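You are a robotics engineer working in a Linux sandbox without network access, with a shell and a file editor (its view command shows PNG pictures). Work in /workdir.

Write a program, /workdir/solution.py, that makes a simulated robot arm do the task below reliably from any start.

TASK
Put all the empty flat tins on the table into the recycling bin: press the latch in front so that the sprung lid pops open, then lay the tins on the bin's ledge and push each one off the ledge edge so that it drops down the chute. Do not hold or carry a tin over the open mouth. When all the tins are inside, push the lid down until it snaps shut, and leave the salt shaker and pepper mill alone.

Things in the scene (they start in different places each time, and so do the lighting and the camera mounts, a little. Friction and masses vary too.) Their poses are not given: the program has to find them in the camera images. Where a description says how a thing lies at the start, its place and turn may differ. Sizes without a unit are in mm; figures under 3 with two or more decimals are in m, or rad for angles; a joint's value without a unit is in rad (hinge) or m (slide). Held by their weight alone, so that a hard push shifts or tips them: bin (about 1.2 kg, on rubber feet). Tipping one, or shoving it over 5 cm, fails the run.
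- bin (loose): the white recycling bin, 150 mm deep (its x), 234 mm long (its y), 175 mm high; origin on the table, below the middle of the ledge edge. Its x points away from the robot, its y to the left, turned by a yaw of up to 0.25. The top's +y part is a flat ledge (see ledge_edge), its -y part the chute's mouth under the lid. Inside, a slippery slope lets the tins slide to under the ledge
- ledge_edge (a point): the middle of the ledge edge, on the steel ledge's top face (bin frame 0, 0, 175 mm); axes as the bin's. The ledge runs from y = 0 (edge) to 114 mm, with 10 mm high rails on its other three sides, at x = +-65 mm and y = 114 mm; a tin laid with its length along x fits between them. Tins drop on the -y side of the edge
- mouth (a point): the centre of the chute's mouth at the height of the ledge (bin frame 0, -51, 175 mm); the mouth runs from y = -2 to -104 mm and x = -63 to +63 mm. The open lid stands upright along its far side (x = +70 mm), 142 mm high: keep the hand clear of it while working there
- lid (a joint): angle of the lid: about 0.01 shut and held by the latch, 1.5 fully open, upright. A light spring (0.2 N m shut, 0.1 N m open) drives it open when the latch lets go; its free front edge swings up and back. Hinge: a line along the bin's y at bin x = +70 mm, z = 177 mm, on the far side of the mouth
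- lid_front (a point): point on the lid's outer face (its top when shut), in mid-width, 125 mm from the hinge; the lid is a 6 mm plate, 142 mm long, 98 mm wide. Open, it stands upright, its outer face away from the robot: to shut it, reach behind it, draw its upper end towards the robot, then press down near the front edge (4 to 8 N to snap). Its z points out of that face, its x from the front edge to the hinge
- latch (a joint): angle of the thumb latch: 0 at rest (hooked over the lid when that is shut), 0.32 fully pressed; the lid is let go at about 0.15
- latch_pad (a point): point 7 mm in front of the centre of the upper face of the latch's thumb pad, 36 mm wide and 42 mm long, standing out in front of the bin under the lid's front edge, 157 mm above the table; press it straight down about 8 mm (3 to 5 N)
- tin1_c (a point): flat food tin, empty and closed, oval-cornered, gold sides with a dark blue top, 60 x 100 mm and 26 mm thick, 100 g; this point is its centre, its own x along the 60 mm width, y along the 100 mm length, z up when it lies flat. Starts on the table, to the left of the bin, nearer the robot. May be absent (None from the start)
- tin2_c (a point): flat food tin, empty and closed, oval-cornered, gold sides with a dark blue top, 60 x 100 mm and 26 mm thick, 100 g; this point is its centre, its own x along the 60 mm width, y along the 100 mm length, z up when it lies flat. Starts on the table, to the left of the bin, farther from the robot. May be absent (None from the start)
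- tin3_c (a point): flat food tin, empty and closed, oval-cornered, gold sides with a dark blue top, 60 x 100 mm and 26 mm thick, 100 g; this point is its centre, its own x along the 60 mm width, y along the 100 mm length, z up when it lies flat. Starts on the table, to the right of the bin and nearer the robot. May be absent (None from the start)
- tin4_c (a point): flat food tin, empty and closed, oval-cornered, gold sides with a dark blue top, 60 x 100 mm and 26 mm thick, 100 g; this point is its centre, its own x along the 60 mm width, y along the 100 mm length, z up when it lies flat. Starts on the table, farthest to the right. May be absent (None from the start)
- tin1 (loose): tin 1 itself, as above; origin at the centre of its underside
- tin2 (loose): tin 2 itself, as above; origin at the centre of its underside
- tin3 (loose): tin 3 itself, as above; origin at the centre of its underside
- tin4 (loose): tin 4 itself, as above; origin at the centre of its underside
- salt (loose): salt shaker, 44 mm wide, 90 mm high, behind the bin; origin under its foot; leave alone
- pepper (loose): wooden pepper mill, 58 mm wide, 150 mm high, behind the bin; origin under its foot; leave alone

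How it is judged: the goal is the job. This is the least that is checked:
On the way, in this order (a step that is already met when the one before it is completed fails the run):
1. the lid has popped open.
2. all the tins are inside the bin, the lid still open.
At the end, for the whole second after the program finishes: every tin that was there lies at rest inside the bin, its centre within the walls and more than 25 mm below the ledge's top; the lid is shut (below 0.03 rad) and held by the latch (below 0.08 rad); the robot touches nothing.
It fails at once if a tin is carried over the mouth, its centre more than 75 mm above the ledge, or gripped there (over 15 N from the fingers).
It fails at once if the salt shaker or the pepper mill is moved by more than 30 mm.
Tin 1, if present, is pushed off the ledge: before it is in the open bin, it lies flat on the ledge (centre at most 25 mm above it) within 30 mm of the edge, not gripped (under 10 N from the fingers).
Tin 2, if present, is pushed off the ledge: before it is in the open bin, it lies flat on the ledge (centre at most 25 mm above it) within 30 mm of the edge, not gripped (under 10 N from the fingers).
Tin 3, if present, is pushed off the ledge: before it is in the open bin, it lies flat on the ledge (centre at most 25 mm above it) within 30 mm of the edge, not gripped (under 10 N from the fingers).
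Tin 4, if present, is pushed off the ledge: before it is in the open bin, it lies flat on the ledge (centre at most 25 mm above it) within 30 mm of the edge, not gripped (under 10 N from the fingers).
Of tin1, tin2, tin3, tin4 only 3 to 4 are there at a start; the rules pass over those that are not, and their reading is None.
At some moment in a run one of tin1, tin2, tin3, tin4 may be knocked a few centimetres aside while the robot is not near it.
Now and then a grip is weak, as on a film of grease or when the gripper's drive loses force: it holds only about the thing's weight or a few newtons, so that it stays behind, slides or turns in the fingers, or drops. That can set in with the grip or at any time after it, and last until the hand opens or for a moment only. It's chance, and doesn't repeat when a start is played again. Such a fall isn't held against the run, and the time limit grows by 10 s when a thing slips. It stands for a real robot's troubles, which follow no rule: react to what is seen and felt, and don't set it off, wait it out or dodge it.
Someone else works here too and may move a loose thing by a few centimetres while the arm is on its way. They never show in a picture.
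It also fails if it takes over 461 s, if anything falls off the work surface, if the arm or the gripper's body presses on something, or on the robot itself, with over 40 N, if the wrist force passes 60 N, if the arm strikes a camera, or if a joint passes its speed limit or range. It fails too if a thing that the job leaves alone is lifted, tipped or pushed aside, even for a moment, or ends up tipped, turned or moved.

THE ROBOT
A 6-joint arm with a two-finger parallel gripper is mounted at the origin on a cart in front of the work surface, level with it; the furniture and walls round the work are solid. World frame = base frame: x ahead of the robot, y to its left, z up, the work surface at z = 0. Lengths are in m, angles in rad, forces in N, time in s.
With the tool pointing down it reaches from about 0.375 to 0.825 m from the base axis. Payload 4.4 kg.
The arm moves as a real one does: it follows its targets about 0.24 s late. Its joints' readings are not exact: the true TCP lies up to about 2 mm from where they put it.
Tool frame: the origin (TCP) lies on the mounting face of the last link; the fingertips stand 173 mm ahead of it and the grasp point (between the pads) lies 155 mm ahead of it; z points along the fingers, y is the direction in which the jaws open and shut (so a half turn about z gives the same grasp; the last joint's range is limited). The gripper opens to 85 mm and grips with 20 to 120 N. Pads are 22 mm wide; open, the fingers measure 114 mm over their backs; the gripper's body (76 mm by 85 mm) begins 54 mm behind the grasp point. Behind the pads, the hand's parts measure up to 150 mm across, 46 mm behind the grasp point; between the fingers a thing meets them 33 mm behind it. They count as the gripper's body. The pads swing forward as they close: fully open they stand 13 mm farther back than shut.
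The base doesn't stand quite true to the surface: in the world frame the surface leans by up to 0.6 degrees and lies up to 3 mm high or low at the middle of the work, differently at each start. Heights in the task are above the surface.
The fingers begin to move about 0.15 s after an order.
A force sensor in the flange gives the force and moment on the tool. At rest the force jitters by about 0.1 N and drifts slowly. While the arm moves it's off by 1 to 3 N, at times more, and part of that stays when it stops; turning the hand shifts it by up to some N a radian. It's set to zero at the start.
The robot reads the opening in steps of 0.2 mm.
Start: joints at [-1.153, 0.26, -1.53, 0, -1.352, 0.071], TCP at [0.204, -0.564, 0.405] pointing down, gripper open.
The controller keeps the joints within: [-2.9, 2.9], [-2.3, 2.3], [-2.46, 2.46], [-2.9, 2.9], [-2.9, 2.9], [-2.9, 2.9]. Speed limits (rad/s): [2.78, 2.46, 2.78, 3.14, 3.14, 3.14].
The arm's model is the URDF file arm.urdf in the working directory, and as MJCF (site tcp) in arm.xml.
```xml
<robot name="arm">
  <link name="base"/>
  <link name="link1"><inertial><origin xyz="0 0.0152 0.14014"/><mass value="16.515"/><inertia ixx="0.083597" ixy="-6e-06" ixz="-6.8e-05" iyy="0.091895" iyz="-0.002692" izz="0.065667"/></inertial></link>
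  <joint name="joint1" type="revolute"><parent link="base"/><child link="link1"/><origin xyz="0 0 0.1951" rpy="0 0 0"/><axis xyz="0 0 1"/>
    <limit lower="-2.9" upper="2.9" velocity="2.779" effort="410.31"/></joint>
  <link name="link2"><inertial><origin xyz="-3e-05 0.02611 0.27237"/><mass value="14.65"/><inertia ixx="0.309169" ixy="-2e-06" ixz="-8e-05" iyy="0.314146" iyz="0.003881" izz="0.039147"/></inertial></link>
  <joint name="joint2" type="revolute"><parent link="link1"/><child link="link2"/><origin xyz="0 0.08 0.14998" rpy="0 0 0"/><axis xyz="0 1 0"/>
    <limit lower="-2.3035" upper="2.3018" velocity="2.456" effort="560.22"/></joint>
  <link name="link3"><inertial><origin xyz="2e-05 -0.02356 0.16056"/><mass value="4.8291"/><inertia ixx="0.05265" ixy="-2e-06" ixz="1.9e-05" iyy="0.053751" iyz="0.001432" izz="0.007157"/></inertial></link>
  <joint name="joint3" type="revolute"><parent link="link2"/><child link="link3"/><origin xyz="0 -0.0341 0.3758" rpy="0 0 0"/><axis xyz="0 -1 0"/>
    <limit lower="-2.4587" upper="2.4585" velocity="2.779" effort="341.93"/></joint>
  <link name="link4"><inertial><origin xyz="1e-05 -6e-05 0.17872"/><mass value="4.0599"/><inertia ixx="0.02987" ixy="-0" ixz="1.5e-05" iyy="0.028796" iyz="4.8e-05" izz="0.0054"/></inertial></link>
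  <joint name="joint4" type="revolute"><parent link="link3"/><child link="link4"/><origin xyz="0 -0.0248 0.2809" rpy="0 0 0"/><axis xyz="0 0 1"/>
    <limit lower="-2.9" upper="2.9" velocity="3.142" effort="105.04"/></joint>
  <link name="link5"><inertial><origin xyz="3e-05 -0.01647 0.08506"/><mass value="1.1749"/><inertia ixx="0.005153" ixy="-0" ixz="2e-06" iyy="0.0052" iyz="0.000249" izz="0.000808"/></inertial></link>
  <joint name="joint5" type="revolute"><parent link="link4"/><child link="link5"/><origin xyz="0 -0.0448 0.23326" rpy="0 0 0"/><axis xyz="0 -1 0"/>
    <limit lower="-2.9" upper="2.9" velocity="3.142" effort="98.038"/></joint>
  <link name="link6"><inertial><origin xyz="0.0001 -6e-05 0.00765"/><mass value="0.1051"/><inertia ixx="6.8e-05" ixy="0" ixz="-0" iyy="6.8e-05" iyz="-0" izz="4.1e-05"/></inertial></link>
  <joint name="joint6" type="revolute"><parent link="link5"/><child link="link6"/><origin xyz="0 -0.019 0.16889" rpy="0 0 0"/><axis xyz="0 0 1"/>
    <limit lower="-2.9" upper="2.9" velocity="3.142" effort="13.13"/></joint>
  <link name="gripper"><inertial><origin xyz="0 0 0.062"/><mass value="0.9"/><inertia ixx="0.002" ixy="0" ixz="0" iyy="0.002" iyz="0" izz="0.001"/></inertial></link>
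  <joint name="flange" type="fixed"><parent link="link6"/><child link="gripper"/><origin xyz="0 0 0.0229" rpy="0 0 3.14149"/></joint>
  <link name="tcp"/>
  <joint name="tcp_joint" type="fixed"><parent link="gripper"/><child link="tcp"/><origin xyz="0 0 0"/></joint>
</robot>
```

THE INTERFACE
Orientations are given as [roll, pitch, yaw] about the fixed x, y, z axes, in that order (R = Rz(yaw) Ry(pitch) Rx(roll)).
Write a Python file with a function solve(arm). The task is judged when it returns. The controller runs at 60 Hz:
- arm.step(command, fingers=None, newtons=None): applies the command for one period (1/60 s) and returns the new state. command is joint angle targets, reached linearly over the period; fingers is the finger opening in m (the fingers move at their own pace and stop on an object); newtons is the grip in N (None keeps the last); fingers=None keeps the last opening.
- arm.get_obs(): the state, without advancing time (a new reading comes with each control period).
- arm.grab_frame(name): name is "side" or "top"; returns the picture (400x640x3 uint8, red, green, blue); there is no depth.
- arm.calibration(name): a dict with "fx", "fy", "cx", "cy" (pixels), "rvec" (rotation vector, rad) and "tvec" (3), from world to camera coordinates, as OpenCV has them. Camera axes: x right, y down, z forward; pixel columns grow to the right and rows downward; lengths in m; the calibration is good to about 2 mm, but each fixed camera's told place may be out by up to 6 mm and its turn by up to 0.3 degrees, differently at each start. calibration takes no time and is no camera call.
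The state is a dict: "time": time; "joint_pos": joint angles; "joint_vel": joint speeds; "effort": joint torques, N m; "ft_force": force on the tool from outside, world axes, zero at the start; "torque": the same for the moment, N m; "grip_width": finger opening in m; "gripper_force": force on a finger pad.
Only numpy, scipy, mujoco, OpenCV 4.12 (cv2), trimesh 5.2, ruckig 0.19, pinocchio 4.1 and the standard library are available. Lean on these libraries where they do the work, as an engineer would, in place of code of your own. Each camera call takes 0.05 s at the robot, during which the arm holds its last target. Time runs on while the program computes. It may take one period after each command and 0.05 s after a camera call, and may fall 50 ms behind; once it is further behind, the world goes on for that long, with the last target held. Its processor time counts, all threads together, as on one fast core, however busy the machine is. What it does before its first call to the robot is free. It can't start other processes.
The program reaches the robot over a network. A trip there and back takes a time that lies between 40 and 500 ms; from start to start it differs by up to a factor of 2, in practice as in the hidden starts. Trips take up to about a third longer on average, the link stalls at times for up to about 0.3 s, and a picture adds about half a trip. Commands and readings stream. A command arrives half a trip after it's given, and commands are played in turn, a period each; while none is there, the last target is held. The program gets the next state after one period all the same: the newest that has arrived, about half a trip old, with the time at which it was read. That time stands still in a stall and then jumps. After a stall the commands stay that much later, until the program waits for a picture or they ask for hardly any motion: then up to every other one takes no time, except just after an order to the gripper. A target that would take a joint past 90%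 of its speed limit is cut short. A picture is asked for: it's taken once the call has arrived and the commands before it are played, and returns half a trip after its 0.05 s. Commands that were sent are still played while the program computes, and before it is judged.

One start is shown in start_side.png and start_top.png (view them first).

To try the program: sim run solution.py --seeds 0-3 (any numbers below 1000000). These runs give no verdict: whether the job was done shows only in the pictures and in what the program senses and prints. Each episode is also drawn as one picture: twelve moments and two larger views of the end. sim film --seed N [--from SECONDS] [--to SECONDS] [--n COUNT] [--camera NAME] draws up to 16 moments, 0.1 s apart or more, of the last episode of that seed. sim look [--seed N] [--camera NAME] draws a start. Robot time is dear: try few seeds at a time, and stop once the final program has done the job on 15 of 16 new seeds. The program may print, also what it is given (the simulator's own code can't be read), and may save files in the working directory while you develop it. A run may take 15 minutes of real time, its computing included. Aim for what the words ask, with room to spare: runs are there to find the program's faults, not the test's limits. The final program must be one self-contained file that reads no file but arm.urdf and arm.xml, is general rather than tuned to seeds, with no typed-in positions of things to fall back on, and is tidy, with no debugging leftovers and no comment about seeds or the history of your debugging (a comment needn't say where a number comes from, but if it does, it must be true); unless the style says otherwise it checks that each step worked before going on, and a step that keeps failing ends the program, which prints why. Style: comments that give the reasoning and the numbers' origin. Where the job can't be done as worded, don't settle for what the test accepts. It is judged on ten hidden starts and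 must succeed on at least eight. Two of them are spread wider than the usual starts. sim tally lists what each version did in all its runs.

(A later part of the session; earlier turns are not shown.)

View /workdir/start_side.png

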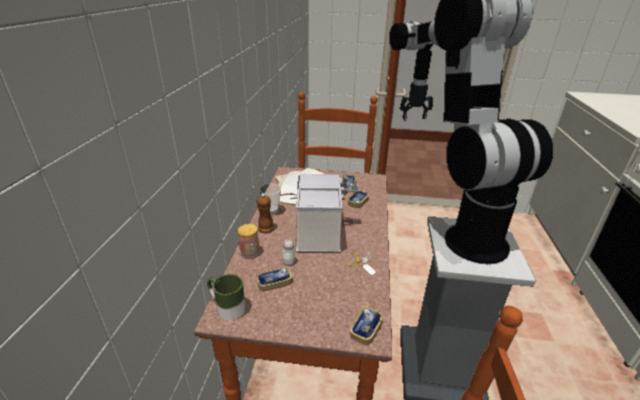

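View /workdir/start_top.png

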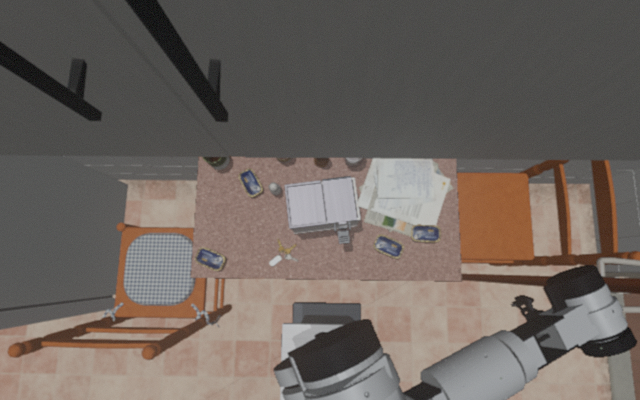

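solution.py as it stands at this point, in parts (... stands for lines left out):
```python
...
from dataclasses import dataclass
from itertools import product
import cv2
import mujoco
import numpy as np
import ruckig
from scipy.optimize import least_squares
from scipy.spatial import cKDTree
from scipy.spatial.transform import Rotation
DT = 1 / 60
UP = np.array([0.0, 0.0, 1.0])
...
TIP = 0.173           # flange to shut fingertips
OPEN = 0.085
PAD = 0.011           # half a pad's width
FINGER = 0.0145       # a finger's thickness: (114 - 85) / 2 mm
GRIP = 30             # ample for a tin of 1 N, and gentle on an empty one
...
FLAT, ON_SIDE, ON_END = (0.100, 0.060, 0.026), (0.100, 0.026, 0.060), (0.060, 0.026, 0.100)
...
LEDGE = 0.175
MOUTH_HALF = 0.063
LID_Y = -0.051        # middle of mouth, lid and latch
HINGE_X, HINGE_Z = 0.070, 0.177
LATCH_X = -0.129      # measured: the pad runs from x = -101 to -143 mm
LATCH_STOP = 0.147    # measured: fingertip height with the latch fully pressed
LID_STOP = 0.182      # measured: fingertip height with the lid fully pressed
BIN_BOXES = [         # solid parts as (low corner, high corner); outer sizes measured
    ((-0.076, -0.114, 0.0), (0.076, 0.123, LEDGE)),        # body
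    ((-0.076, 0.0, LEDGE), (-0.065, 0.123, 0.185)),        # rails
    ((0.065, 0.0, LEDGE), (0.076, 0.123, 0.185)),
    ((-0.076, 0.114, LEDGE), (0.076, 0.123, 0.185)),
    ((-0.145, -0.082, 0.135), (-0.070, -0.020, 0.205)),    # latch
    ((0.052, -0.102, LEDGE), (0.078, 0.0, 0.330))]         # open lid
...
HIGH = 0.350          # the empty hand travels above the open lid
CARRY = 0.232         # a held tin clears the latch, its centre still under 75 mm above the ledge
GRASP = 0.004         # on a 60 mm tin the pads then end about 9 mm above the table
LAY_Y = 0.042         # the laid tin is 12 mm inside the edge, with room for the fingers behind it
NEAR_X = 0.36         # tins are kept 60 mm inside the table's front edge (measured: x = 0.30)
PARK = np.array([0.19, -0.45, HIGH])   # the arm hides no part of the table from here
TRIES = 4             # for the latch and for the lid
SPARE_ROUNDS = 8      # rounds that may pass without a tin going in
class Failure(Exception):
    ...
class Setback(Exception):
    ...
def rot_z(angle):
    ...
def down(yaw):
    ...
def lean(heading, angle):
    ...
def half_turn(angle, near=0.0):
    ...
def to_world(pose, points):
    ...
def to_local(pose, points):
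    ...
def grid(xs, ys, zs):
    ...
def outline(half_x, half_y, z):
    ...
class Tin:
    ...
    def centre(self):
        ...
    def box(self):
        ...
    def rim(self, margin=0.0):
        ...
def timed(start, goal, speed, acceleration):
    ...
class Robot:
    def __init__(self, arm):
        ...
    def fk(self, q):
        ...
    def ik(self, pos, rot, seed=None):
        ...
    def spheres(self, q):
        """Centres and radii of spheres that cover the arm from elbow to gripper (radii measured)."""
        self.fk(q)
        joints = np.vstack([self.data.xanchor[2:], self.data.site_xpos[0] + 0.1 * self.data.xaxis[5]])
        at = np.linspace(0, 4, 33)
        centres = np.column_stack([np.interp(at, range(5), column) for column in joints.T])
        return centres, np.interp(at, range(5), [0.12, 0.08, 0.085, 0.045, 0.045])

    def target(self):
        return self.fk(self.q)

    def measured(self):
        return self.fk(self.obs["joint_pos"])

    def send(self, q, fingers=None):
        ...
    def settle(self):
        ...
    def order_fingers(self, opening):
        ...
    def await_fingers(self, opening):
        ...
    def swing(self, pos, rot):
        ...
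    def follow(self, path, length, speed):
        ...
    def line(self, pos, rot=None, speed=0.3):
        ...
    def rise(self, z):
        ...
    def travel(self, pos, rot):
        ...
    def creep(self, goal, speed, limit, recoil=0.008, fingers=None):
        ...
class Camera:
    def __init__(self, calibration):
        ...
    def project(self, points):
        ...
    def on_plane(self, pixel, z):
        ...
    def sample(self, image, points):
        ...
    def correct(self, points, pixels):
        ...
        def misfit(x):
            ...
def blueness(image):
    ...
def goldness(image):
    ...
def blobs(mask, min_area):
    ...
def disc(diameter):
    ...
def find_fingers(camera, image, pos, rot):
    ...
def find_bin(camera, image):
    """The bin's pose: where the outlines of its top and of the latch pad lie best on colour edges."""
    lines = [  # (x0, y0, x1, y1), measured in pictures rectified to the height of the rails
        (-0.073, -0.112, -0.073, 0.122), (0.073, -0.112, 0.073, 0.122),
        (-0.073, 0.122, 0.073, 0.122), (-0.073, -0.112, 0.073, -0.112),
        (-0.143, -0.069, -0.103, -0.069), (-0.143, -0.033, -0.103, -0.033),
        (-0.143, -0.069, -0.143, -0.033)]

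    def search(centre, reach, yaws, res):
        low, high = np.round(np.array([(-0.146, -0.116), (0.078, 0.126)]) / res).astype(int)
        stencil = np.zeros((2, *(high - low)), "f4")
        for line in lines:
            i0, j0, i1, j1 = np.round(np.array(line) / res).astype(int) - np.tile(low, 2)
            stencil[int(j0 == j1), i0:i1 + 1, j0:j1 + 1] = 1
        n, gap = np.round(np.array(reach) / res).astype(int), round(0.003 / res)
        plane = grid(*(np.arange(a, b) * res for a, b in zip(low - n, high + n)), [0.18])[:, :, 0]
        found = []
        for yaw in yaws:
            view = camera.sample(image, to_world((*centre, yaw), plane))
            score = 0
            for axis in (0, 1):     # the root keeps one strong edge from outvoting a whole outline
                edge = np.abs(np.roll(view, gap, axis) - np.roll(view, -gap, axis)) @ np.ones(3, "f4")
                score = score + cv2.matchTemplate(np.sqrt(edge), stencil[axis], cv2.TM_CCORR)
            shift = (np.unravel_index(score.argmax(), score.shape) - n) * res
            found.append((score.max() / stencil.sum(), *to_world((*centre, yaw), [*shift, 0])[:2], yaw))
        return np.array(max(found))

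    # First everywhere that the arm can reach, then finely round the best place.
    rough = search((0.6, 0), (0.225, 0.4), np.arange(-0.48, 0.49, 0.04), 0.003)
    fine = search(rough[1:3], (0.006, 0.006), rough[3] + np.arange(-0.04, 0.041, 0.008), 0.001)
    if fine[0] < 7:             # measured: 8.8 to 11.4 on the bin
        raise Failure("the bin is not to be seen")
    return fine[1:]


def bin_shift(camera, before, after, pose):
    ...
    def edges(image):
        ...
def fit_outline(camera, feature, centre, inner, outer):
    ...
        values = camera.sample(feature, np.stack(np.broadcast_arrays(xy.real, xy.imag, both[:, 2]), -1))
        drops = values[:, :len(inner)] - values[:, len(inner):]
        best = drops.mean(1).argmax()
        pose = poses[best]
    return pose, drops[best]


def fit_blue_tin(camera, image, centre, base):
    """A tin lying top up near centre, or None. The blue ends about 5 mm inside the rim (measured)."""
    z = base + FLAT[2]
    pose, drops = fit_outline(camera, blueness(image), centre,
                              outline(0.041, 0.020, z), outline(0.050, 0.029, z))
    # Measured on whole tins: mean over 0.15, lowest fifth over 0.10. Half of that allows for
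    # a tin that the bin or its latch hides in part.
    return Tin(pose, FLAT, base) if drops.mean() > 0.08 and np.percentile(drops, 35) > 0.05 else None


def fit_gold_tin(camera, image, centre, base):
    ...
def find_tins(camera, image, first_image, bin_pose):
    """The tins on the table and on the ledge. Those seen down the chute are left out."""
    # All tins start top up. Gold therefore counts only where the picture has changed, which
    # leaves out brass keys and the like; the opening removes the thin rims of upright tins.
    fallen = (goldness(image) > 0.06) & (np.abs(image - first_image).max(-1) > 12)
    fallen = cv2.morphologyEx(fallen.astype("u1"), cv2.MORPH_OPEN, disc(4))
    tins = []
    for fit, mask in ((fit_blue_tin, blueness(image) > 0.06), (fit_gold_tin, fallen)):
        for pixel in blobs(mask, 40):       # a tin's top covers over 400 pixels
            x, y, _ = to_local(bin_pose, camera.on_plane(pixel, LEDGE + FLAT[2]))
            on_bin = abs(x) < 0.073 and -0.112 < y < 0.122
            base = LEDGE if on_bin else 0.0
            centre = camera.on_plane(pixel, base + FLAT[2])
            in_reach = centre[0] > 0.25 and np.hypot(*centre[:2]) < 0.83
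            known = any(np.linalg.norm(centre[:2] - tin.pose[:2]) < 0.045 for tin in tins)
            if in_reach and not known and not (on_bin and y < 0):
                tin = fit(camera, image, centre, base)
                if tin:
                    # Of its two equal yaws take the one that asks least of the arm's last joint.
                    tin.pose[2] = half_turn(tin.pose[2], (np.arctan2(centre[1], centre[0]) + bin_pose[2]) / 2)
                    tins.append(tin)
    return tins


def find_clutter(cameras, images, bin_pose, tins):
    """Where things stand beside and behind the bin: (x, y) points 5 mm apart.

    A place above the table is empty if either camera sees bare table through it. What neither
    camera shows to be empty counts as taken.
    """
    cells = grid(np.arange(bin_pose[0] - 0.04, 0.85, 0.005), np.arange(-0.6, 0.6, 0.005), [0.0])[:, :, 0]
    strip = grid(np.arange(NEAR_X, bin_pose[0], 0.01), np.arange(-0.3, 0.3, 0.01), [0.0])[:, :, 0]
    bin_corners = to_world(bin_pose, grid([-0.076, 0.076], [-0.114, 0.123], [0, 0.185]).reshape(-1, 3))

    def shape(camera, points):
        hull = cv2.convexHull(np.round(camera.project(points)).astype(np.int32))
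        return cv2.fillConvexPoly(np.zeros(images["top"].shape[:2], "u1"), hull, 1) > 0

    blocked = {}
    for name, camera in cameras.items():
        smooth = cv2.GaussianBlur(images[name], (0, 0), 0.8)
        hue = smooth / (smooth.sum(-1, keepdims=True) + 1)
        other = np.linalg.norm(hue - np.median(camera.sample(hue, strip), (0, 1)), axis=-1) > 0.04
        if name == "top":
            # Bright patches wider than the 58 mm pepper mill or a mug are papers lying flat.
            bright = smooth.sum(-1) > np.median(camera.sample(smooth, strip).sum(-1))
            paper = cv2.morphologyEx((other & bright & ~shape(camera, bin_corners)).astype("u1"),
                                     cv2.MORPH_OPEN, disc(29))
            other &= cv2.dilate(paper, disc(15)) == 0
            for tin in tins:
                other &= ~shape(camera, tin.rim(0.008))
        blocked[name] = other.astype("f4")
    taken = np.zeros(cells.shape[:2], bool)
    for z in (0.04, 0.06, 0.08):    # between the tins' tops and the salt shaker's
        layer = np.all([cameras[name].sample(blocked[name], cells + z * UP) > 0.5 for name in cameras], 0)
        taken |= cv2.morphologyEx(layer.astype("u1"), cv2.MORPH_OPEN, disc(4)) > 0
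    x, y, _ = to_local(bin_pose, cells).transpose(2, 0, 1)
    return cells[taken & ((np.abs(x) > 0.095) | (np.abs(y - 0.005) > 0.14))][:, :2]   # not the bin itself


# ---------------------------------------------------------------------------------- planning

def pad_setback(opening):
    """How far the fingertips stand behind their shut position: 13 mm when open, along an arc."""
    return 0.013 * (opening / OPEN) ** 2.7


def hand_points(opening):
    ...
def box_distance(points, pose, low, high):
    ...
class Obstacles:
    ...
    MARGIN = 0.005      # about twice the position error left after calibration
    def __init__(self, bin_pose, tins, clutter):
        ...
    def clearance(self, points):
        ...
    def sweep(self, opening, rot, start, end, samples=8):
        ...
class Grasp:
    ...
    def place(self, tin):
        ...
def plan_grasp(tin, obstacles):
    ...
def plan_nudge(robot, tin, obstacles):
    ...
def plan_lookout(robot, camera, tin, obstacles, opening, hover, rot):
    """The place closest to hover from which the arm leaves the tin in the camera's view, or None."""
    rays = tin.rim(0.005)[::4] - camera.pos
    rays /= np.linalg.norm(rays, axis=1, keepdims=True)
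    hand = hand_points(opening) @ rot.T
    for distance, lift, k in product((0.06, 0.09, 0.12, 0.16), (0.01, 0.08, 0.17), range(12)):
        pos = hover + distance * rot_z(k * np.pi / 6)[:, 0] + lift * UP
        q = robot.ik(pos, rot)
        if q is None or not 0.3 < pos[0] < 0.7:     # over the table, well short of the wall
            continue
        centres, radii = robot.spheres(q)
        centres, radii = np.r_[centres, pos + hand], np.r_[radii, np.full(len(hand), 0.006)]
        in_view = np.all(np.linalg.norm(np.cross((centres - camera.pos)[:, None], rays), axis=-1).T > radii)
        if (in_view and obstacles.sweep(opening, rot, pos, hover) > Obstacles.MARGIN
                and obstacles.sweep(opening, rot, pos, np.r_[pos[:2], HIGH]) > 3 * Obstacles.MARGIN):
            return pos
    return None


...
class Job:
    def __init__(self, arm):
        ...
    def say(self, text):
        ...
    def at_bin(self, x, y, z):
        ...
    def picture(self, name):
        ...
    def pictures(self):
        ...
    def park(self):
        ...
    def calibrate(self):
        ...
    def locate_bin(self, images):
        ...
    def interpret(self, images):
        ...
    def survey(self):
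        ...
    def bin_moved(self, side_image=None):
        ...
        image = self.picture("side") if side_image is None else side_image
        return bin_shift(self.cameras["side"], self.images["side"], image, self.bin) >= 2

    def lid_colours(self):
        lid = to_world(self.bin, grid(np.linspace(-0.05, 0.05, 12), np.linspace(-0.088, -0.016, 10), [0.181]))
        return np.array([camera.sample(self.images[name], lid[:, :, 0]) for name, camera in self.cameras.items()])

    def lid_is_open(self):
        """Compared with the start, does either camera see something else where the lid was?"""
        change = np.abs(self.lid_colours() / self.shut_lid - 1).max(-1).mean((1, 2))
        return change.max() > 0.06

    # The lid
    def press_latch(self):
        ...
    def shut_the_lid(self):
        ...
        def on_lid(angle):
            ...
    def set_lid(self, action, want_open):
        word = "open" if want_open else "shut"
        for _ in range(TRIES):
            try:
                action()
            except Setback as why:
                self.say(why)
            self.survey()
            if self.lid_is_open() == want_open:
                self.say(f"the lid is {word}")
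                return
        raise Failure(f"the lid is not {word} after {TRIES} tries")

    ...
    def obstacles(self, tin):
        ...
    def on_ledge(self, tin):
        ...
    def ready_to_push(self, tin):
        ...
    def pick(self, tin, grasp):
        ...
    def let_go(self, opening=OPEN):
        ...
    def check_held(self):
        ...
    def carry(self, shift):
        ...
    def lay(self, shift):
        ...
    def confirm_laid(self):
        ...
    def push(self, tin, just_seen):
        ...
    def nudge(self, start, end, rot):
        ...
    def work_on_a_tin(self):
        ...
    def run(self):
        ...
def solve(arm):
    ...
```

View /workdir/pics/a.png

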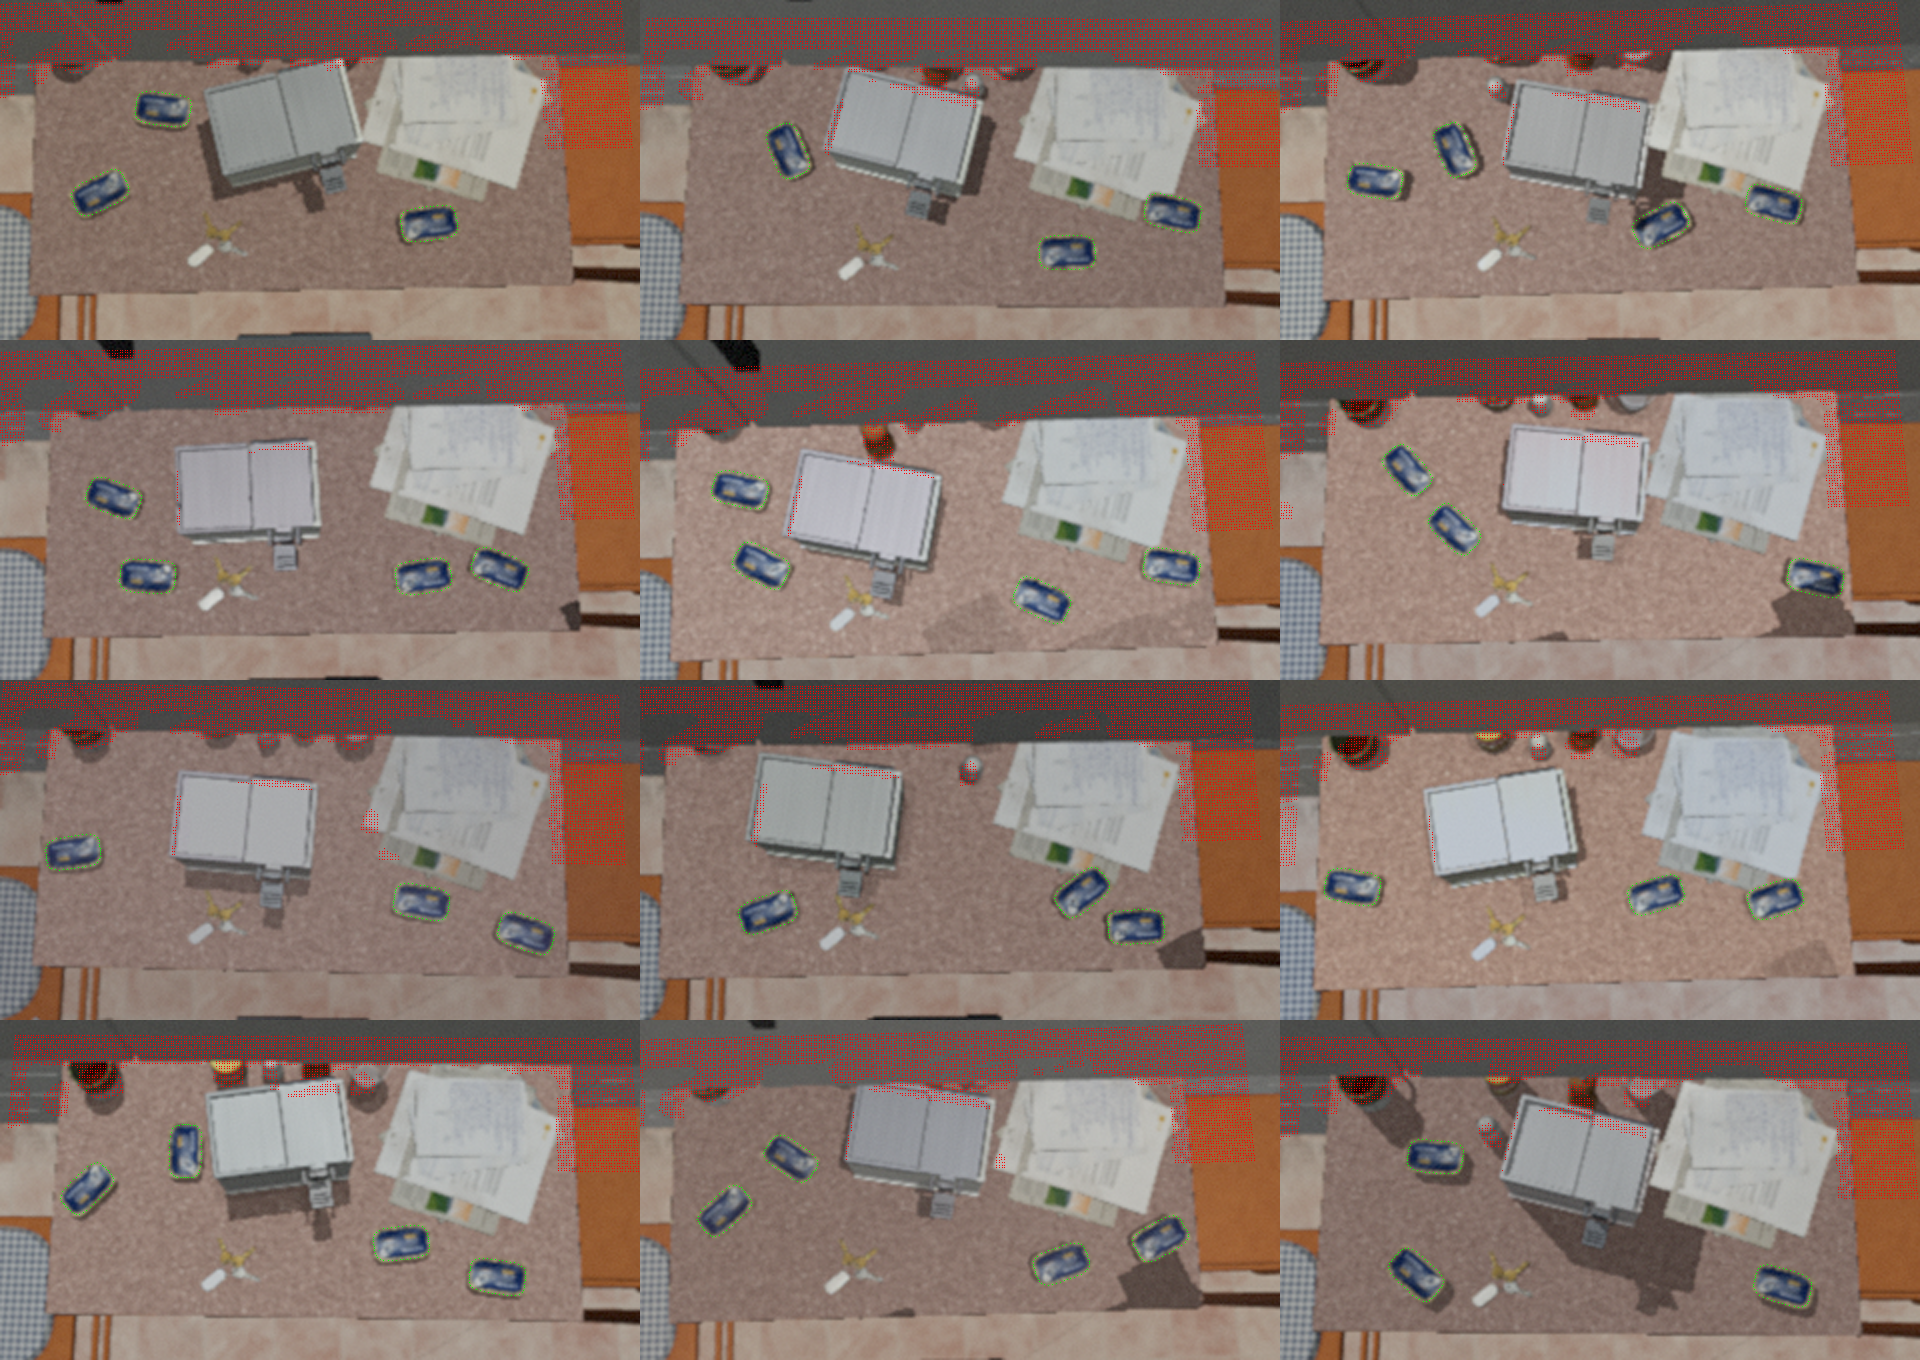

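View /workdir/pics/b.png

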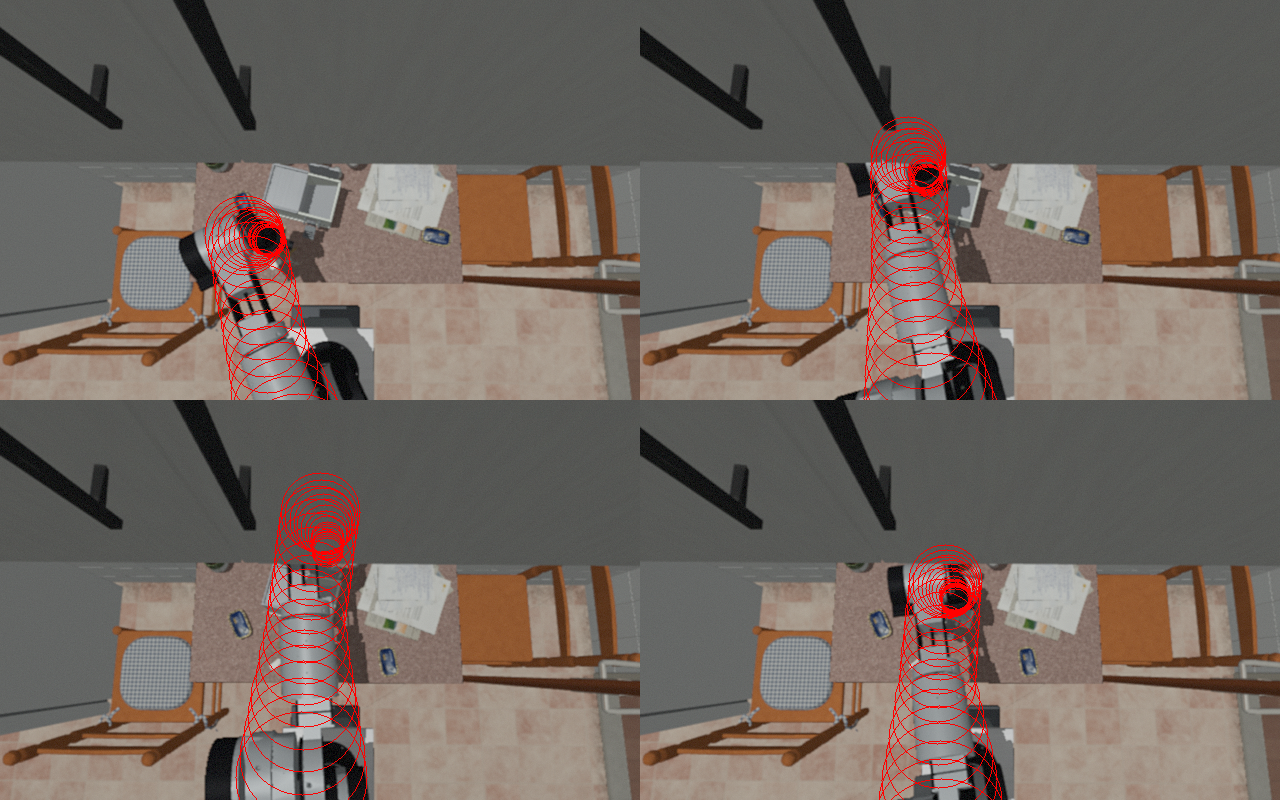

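```bash
cd /workdir; python - <<'E'
s=open('solution.py').read()
def rep(a,b):
    global s
    assert s.count(a)==1,a
    s=s.replace(a,b)
a=s.index("        joints = np.vstack([self.data.xanchor[2:]");b=s.index("    def target(self)")
s=s[:a]+'''        (elbow, forearm, wrist, flange), axes = self.data.xanchor[2:], self.data.xaxis
        rods = [(elbow, forearm, 0.10), (forearm, wrist, 0.07), (wrist, flange + 0.1 * axes[5], 0.045),
                (wrist - 0.10 * axes[4], wrist + 0.02 * axes[4], 0.06)]     # the last is the wrist's motor
        return (np.concatenate([np.linspace(a, b, 8) for a, b, _ in rods]),
                np.repeat([radius for _, _, radius in rods], 8))

'''+s[b:]
rep("""    for distance, lift, k in product((0.06, 0.09, 0.12, 0.16), (0.01, 0.08, 0.17), range(12)):
        pos = hover + distance * rot_z(k * np.pi / 6)[:, 0] + lift * UP
""","""    offsets = [distance * rot_z(k * np.pi / 6)[:, 0] + lift * UP
               for distance, lift, k in product((0.06, 0.08, 0.10, 0.13, 0.16), (0.01, 0.07, 0.17), range(12))]
    for offset in sorted(offsets, key=np.linalg.norm):
        pos = hover + offset
""")
rep("""    lines = [  # (x0, y0, x1, y1), measured in pictures rectified to the height of the rails
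        (-0.073, -0.112, -0.073, 0.122), (0.073, -0.112, 0.073, 0.122),
        (-0.073, 0.122, 0.073, 0.122), (-0.073, -0.112, 0.073, -0.112),
        (-0.143, -0.069, -0.103, -0.069), (-0.143, -0.033, -0.103, -0.033),
        (-0.143, -0.069, -0.143, -0.033)]
""","""    lines = [  # (x0, y0, x1, y1), measured in pictures rectified to the height of the rails
        [(-0.073, -0.112, -0.073, 0.122), (0.073, 0, 0.073, 0.122), (-0.142, -0.069, -0.142, -0.033)],
        [(-0.073, 0.122, 0.073, 0.122), (-0.073, -0.112, 0.073, -0.112),
         (-0.142, -0.069, -0.103, -0.069), (-0.142, -0.033, -0.103, -0.033)],
        [(-0.065, -0.001, 0.065, -0.001)]]      # steps across x; steps across y; the ledge's edge
""")
rep("""        stencil = np.zeros((2, *(high - low)), "f4")
        for line in lines:
            i0, j0, i1, j1 = np.round(np.array(line) / res).astype(int) - np.tile(low, 2)
            stencil[int(j0 == j1), i0:i1 + 1, j0:j1 + 1] = 1
""","""        stencils = np.zeros((3, *(high - low)), "f4")
        for stencil, group in zip(stencils, lines):
            for i0, j0, i1, j1 in np.round(np.array(group) / res).astype(int) - np.tile(low, 2):
                stencil[i0:i1 + 1, j0:j1 + 1] = 1
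""")
a=s.index("            score = 0\n            for axis in (0, 1):");b=s.index("            shift = (np.unravel_index(score.argmax(), score.shape) - n)")
s=s[:a]+'''            near, far, right, left = (np.roll(view, way * gap, axis) for axis in (0, 1) for way in (1, -1))
            # The ledge's edge is a step when the lid is open, but a dark line when it is shut.
            edges = np.abs(near - far), np.abs(right - left), np.abs(right - view) + np.abs(left - view)
            # The root keeps one strong edge from outvoting a whole outline.
            score = sum(cv2.matchTemplate(np.sqrt(edge @ np.ones(3, "f4")), stencil, cv2.TM_CCORR)
                        for edge, stencil in zip(edges, stencils))
'''+s[b:]
rep("stencil.sum(), *to_world","stencils.sum(), *to_world")
rep("np.arange(-0.6, 0.6, 0.005), [0.0])","np.arange(-0.36, 0.55, 0.005), [0.0])")
a=s.index("    taken = np.zeros(cells.shape[:2], bool)");b=s.index("# ---------------------------------------------------------------------------------- planning")
s=s[:a]+'''    # The bin hides itself and a strip along its sides too narrow to hold a whole shaker.
    over_bin = cv2.dilate(shape(cameras["top"], bin_corners).astype("u1"), disc(5))
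    beside_bin = to_local(bin_pose, cells)[..., 0] < 0.085
    taken = np.zeros(cells.shape[:2], bool)
    for z in (0.04, 0.06, 0.08):    # between the tins' tops and the salt shaker's
        points = cells + z * UP
        layer = np.all([camera.sample(blocked[name], points) > 0.5 for name, camera in cameras.items()], 0)
        layer &= ~(beside_bin & (cameras["top"].sample(over_bin, points) > 0))
        taken |= cv2.morphologyEx(layer.astype("u1"), cv2.MORPH_OPEN, disc(3)) > 0
    return cells[taken][:, :2]


'''+s[b:]
rep('cv2.MORPH_OPEN, disc(4))\n    tins','cv2.MORPH_OPEN, disc(5))\n    tins')
rep("    if fine[0] < 7: ","    print('score',fine[0])\n    if fine[0] < 7: ")
open('solution.py','w').write(s)
E
python t3.py | cut -c1-150; sed -i "/print('score'/d" solution.py
cat > dev.py <<'E'
import sys;sys.path.insert(0,'/workdir')
import solution as S, numpy as np, pickle, os, time
np.set_printoptions(precision=3,suppress=True)
class Rec:
    def __init__(s,a):
        s.a=a;s.log=[];c=a.calibration('top')['tvec'];s.d='/workdir/data/r%05d'%(abs(c[0]*1e7)%1e5);os.makedirs(s.d,exist_ok=True);s.n=0
        for f in os.listdir(s.d):os.remove(s.d+'/'+f)
        print(s.d)
    def get_obs(s):return s.a.get_obs()
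    def calibration(s,n):return s.a.calibration(n)
    def step(s,q,**k):
        o=s.a.step(q,**k);s.log.append(np.r_[o['time'],q,o['joint_pos'],o['ft_force'],o['grip_width'],o['gripper_force']]);return o
    def grab_frame(s,n):
        im=s.a.grab_frame(n);o=s.a.get_obs();j=s.job
        pickle.dump(dict(im=im,obs=o,cam=vars(j.cameras[n]),bin=j.bin,level=j.level),open('%s/%05.1f_%s.pkl'%(s.d,o['time'],n),'wb'));return im
def spy(cls,name,fmt):
    f=getattr(cls,name)
    def g(*a,**k):
        r=f(*a,**k);t=fmt(a,r)
        if t:print('        ',name,t)
        return r
    setattr(cls,name,g)
def setup(arm):
    r=Rec(arm);job=r.job=S.Job(r)
    spy(S.Robot,'creep',lambda a,r:r is not None and '%.1f %.4f'%(a[0].obs['time'],r[2]-job.level))
    spy(S.Job,'pick',lambda a,r:'%.1f %s %s sh %.3f room %.3f'%(job.robot.obs['time'],a[1].pose,a[1].size,a[2].shift,a[2].room))
    spy(S,'fit_blue_tin',lambda a,r:a[0] is job.cameras['side'] and str(r and np.array(job.on_ledge(r))))
    spy(S.Job,'calibrate',lambda a,r:str([job.cameras[n].project(np.array([.55,.1,.18]))-S.Camera(arm.calibration(n)).project(np.array([.55,.1,.18])) for n in job.cameras]))
    spy(S.Job,'lid_is_open',lambda a,r:str(np.abs(job.lid_colours()/job.shut_lid-1).max(-1).mean((1,2)))+str(job.bin))
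    return r,job
def solve(arm):
    r,job=setup(arm)
    try: job.run();job.say('done')
    except S.Failure as e: job.say('giving up %s'%e)
    finally: np.save(r.d+'/log.npy',np.array(r.log))
E
```

View /workdir/pics/a.png

View /workdir/pics/b.png

```text
score 9.6569185256958
[0.591 0.037 0.216] 1.47 0.0
    [0.633 0.263 1.42 ] Grasp(shift=0, opening=0.085, height=0.004, room=np.float64(0.018580567862747772)) [0.   0.08 0.01] 0.05
    [ 0.483  0.374 -1.122] Grasp(shift=0, opening=0.085, height=0.004, room=np.float64(0.09879396133329954)) [-0.04   0.069  0.01 ] 0.03
    [ 0.416 -0.214 -1.462] Grasp(shift=0, opening=0.085, height=0.004, room=np.float64(0.10601759669066026)) [ 0.   -0.13  0.07] 0.13
score 9.941834449768066
[ 0.605  0.085 -0.248] 1.27 0.0
    [0.587 0.31  0.42 ] Grasp(shift=0, opening=0.085, height=0.004, room=np.float64(0.0227107174873504)) [0.04  0.069 0.01 ] 0.02
    [ 0.475 -0.388 -1.782] Grasp(shift=0, opening=0.085, height=0.004, room=np.float64(0.1155789185484686)) [-0.069 -0.04   0.07 ] 0.08
    [ 0.404 -0.196 -1.542] Grasp(shift=0, opening=0.085, height=0.004, room=np.float64(0.11575816960023255)) [ 0.   -0.13  0.07] 0.1
score 9.511574745178223
[ 0.574  0.011 -0.216] 0.84 0.0
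    [0.58  0.254 0.4  ] Grasp(shift=0, opening=0.085, height=0.004, room=np.float64(0.0395218469483533)) [0.04  0.069 0.01 ] 0.03
    [0.526 0.401 1.4  ] Grasp(shift=0, opening=0.085, height=0.004, room=np.float64(0.08065726410772696)) [0.04  0.069 0.01 ] 0.03
    [ 0.461 -0.33  -1.862] Grasp(shift=0, opening=0.085, height=0.004, room=np.float64(0.12099673544504534)) [-0.065 -0.113  0.07 ] 0.13
    [ 0.429 -0.123 -1.122] Grasp(shift=0.024, opening=0.076, height=0.004, room=np.float64(0.011827752334840527)) [-0.08  -0.139  0.07 ] 0.2
score 9.469772338867188
[0.551 0.1   0.04 ] 1.01 0.0
    [0.558 0.364 1.2  ] Grasp(shift=0, opening=0.085, height=0.004, room=np.float64(0.056513821051215274)) [0.04  0.069 0.01 ] 0.03
    [ 0.418 -0.34   1.16 ] Grasp(shift=0, opening=0.085, height=0.004, room=np.float64(0.05394063235693362)) [-0.065 -0.113  0.01 ] 0.11
    [0.413 0.297 1.5  ] Grasp(shift=0, opening=0.085, height=0.004, room=np.float64(0.04313173848814649)) [0.   0.08 0.01] 0.04
    [ 0.406 -0.201 -1.442] Grasp(shift=0, opening=0.085, height=0.004, room=np.float64(0.0629241102197997)) [-0.08   0.139  0.01 ] 0.13
score 10.711379051208496
[ 0.547  0.131 -0.208] 1.09 0.0
    [0.605 0.372 1.32 ] Grasp(shift=0, opening=0.085, height=0.004, room=np.float64(0.0330860041892491)) [0.   0.08 0.01] 0.05
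    [0.466 0.333 1.06 ] Grasp(shift=0, opening=0.085, height=0.004, room=np.float64(0.02135890706209015)) [0.04  0.069 0.01 ] 0.03
    [ 0.441 -0.401 -1.762] Grasp(shift=0, opening=0.085, height=0.004, room=np.float64(0.14977537262293675)) [-0.069 -0.04   0.07 ] 0.11
    [ 0.389 -0.165  1.1  ] Grasp(shift=0, opening=0.085, height=0.004, room=np.float64(0.14010588633516935)) [ 0.   -0.13  0.07] 0.16
score 11.025188446044922
[ 0.583  0.015 -0.112] 0.96 0.0
    [0.624 0.338 0.7  ] Grasp(shift=0, opening=0.085, height=0.004, room=np.float64(0.07091371724732091)) [0.03  0.052 0.07 ] 0.07
    [0.511 0.248 0.8  ] Grasp(shift=0, opening=0.085, height=0.004, room=np.float64(0.042995153148762955)) [0.04  0.069 0.01 ] 0.04
    [ 0.409 -0.408 -1.822] Grasp(shift=0, opening=0.085, height=0.004, room=np.float64(0.2867223216679508)) [-0.069 -0.04   0.07 ] 0.09
score 9.467684745788574
[ 0.559  0.097 -0.064] 0.79 0.0
    [0.514 0.428 1.74 ] Grasp(shift=0, opening=0.085, height=0.004, room=np.float64(0.16313528951179523)) [-0.04   0.069  0.01 ] 0.02
    [ 0.438 -0.215 -1.722] Grasp(shift=0, opening=0.085, height=0.004, room=np.float64(0.031921818345810225)) [-0.08   0.139  0.01 ] 0.09
    [ 0.386 -0.405 -1.882] Grasp(shift=0, opening=0.085, height=0.004, room=np.float64(0.11439022949524635)) [-0.065 -0.113  0.07 ] 0.08
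score 9.688080787658691
[ 0.584  0.177 -0.136] 0.88 0.0
    [ 0.448 -0.259 -0.942] Grasp(shift=-0.024, opening=0.085, height=0.004, room=np.float64(0.020159556133594908)) [-0.08   0.139  0.01 ] 0.09
    [ 0.421  0.302 -1.242] Grasp(shift=0, opening=0.085, height=0.004, room=np.float64(0.029352829887521997)) [0.   0.08 0.01] 0.03
    [ 0.385 -0.353 -1.542] Grasp(shift=0, opening=0.085, height=0.004, room=np.float64(0.025349943671847015)) [-0.04  -0.069  0.07 ] 0.08
score 11.668709754943848
[0.575 0.137 0.144] 1.04 0.0
    [0.489 0.424 1.36 ] Grasp(shift=0, opening=0.085, height=0.004, room=np.float64(0.13076131297038135)) [-0.04   0.069  0.01 ] 0.04
    [ 0.459 -0.127 -1.322] Grasp(shift=0, opening=0.085, height=0.004, room=np.float64(0.10805792106350788)) [ 0.   -0.13  0.07] 0.15
    [ 0.445 -0.344 -1.302] Grasp(shift=0, opening=0.085, height=0.004, room=np.float64(0.13041176592117376)) [-0.05  -0.087  0.07 ] 0.11
score 11.25753116607666
[0.629 0.065 0.128] 1.37 0.0
    [0.615 0.25  0.   ] Grasp(shift=-0.024, opening=0.076, height=0.004, room=np.float64(-0.0060956609399255846)) None 0.35
      nudge (array([0.69 , 0.25 , 0.012]), array([0.596, 0.25 , 0.012]), array([[ 0.,  1.,  0.],
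       [ 1., -0.,  0.],
       [ 0.,  0., -1.]])) 1.69
    [ 0.543  0.429 -0.762] Grasp(shift=0, opening=0.085, height=0.004, room=np.float64(0.10969596090254943)) [-0.04   0.069  0.01 ] 0.02
    [ 0.448 -0.149 -1.442] Grasp(shift=0, opening=0.085, height=0.004, room=np.float64(0.08093988099464416)) [-0.08   0.139  0.01 ] 0.09
    [ 0.389 -0.322 -1.702] Grasp(shift=0, opening=0.085, height=0.004, room=np.float64(0.09618646571142687)) [-0.04  -0.069  0.07 ] 0.06
score 9.264378547668457
[ 0.618  0.024 -0.184] 0.79 0.0
    [0.602 0.275 0.94 ] Grasp(shift=0, opening=0.085, height=0.004, room=np.float64(0.040669294362776456)) [0.04  0.069 0.01 ] 0.02
    [ 0.507  0.396 -0.862] Grasp(shift=0, opening=0.085, height=0.004, room=np.float64(0.09073448089877204)) [-0.03   0.052  0.07 ] 0.03
    [ 0.433 -0.403 -1.102] Grasp(shift=0, opening=0.085, height=0.004, room=np.float64(0.10779363832306443)) [-0.087 -0.05   0.07 ] 0.07
    [ 0.393 -0.218 -1.262] Grasp(shift=0, opening=0.085, height=0.004, room=np.float64(0.10374746501992442)) [-0.08  -0.139  0.01 ] 0.1
score 10.827408790588379
[ 0.588  0.016 -0.24 ] 0.88 0.0
    [0.611 0.286 1.48 ] Grasp(shift=0, opening=0.085, height=0.004, room=np.float64(0.09227246681301357)) [0.   0.08 0.01] 0.04
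    [0.398 0.31  0.86 ] Grasp(shift=0, opening=0.085, height=0.004, room=np.float64(0.118804885712546)) [0.04  0.069 0.01 ] 0.03
    [ 0.384 -0.339 -1.862] Grasp(shift=0, opening=0.085, height=0.004, room=np.float64(0.23876217654376508)) [-0.065 -0.113  0.01 ] 0.1
score 9.912591934204102
open 0.0 [0.216 0.212]
gate 0.0 [0.19  0.198]
hover 0.0 [0.414 0.541]
laid 0.0 [0.436 0.226]
pushed 0.0 [0.443 0.246]
in 0.0 [0.218 0.213]
behind 0.0 [0.279 0.321]
low 0.0 [0.74  0.328]
shut 0.0 [0.007 0.006]
(np.float64(-0.010946295663438672), np.float64(0.05063854366201426), np.float64(0.0064073464102074595))
```

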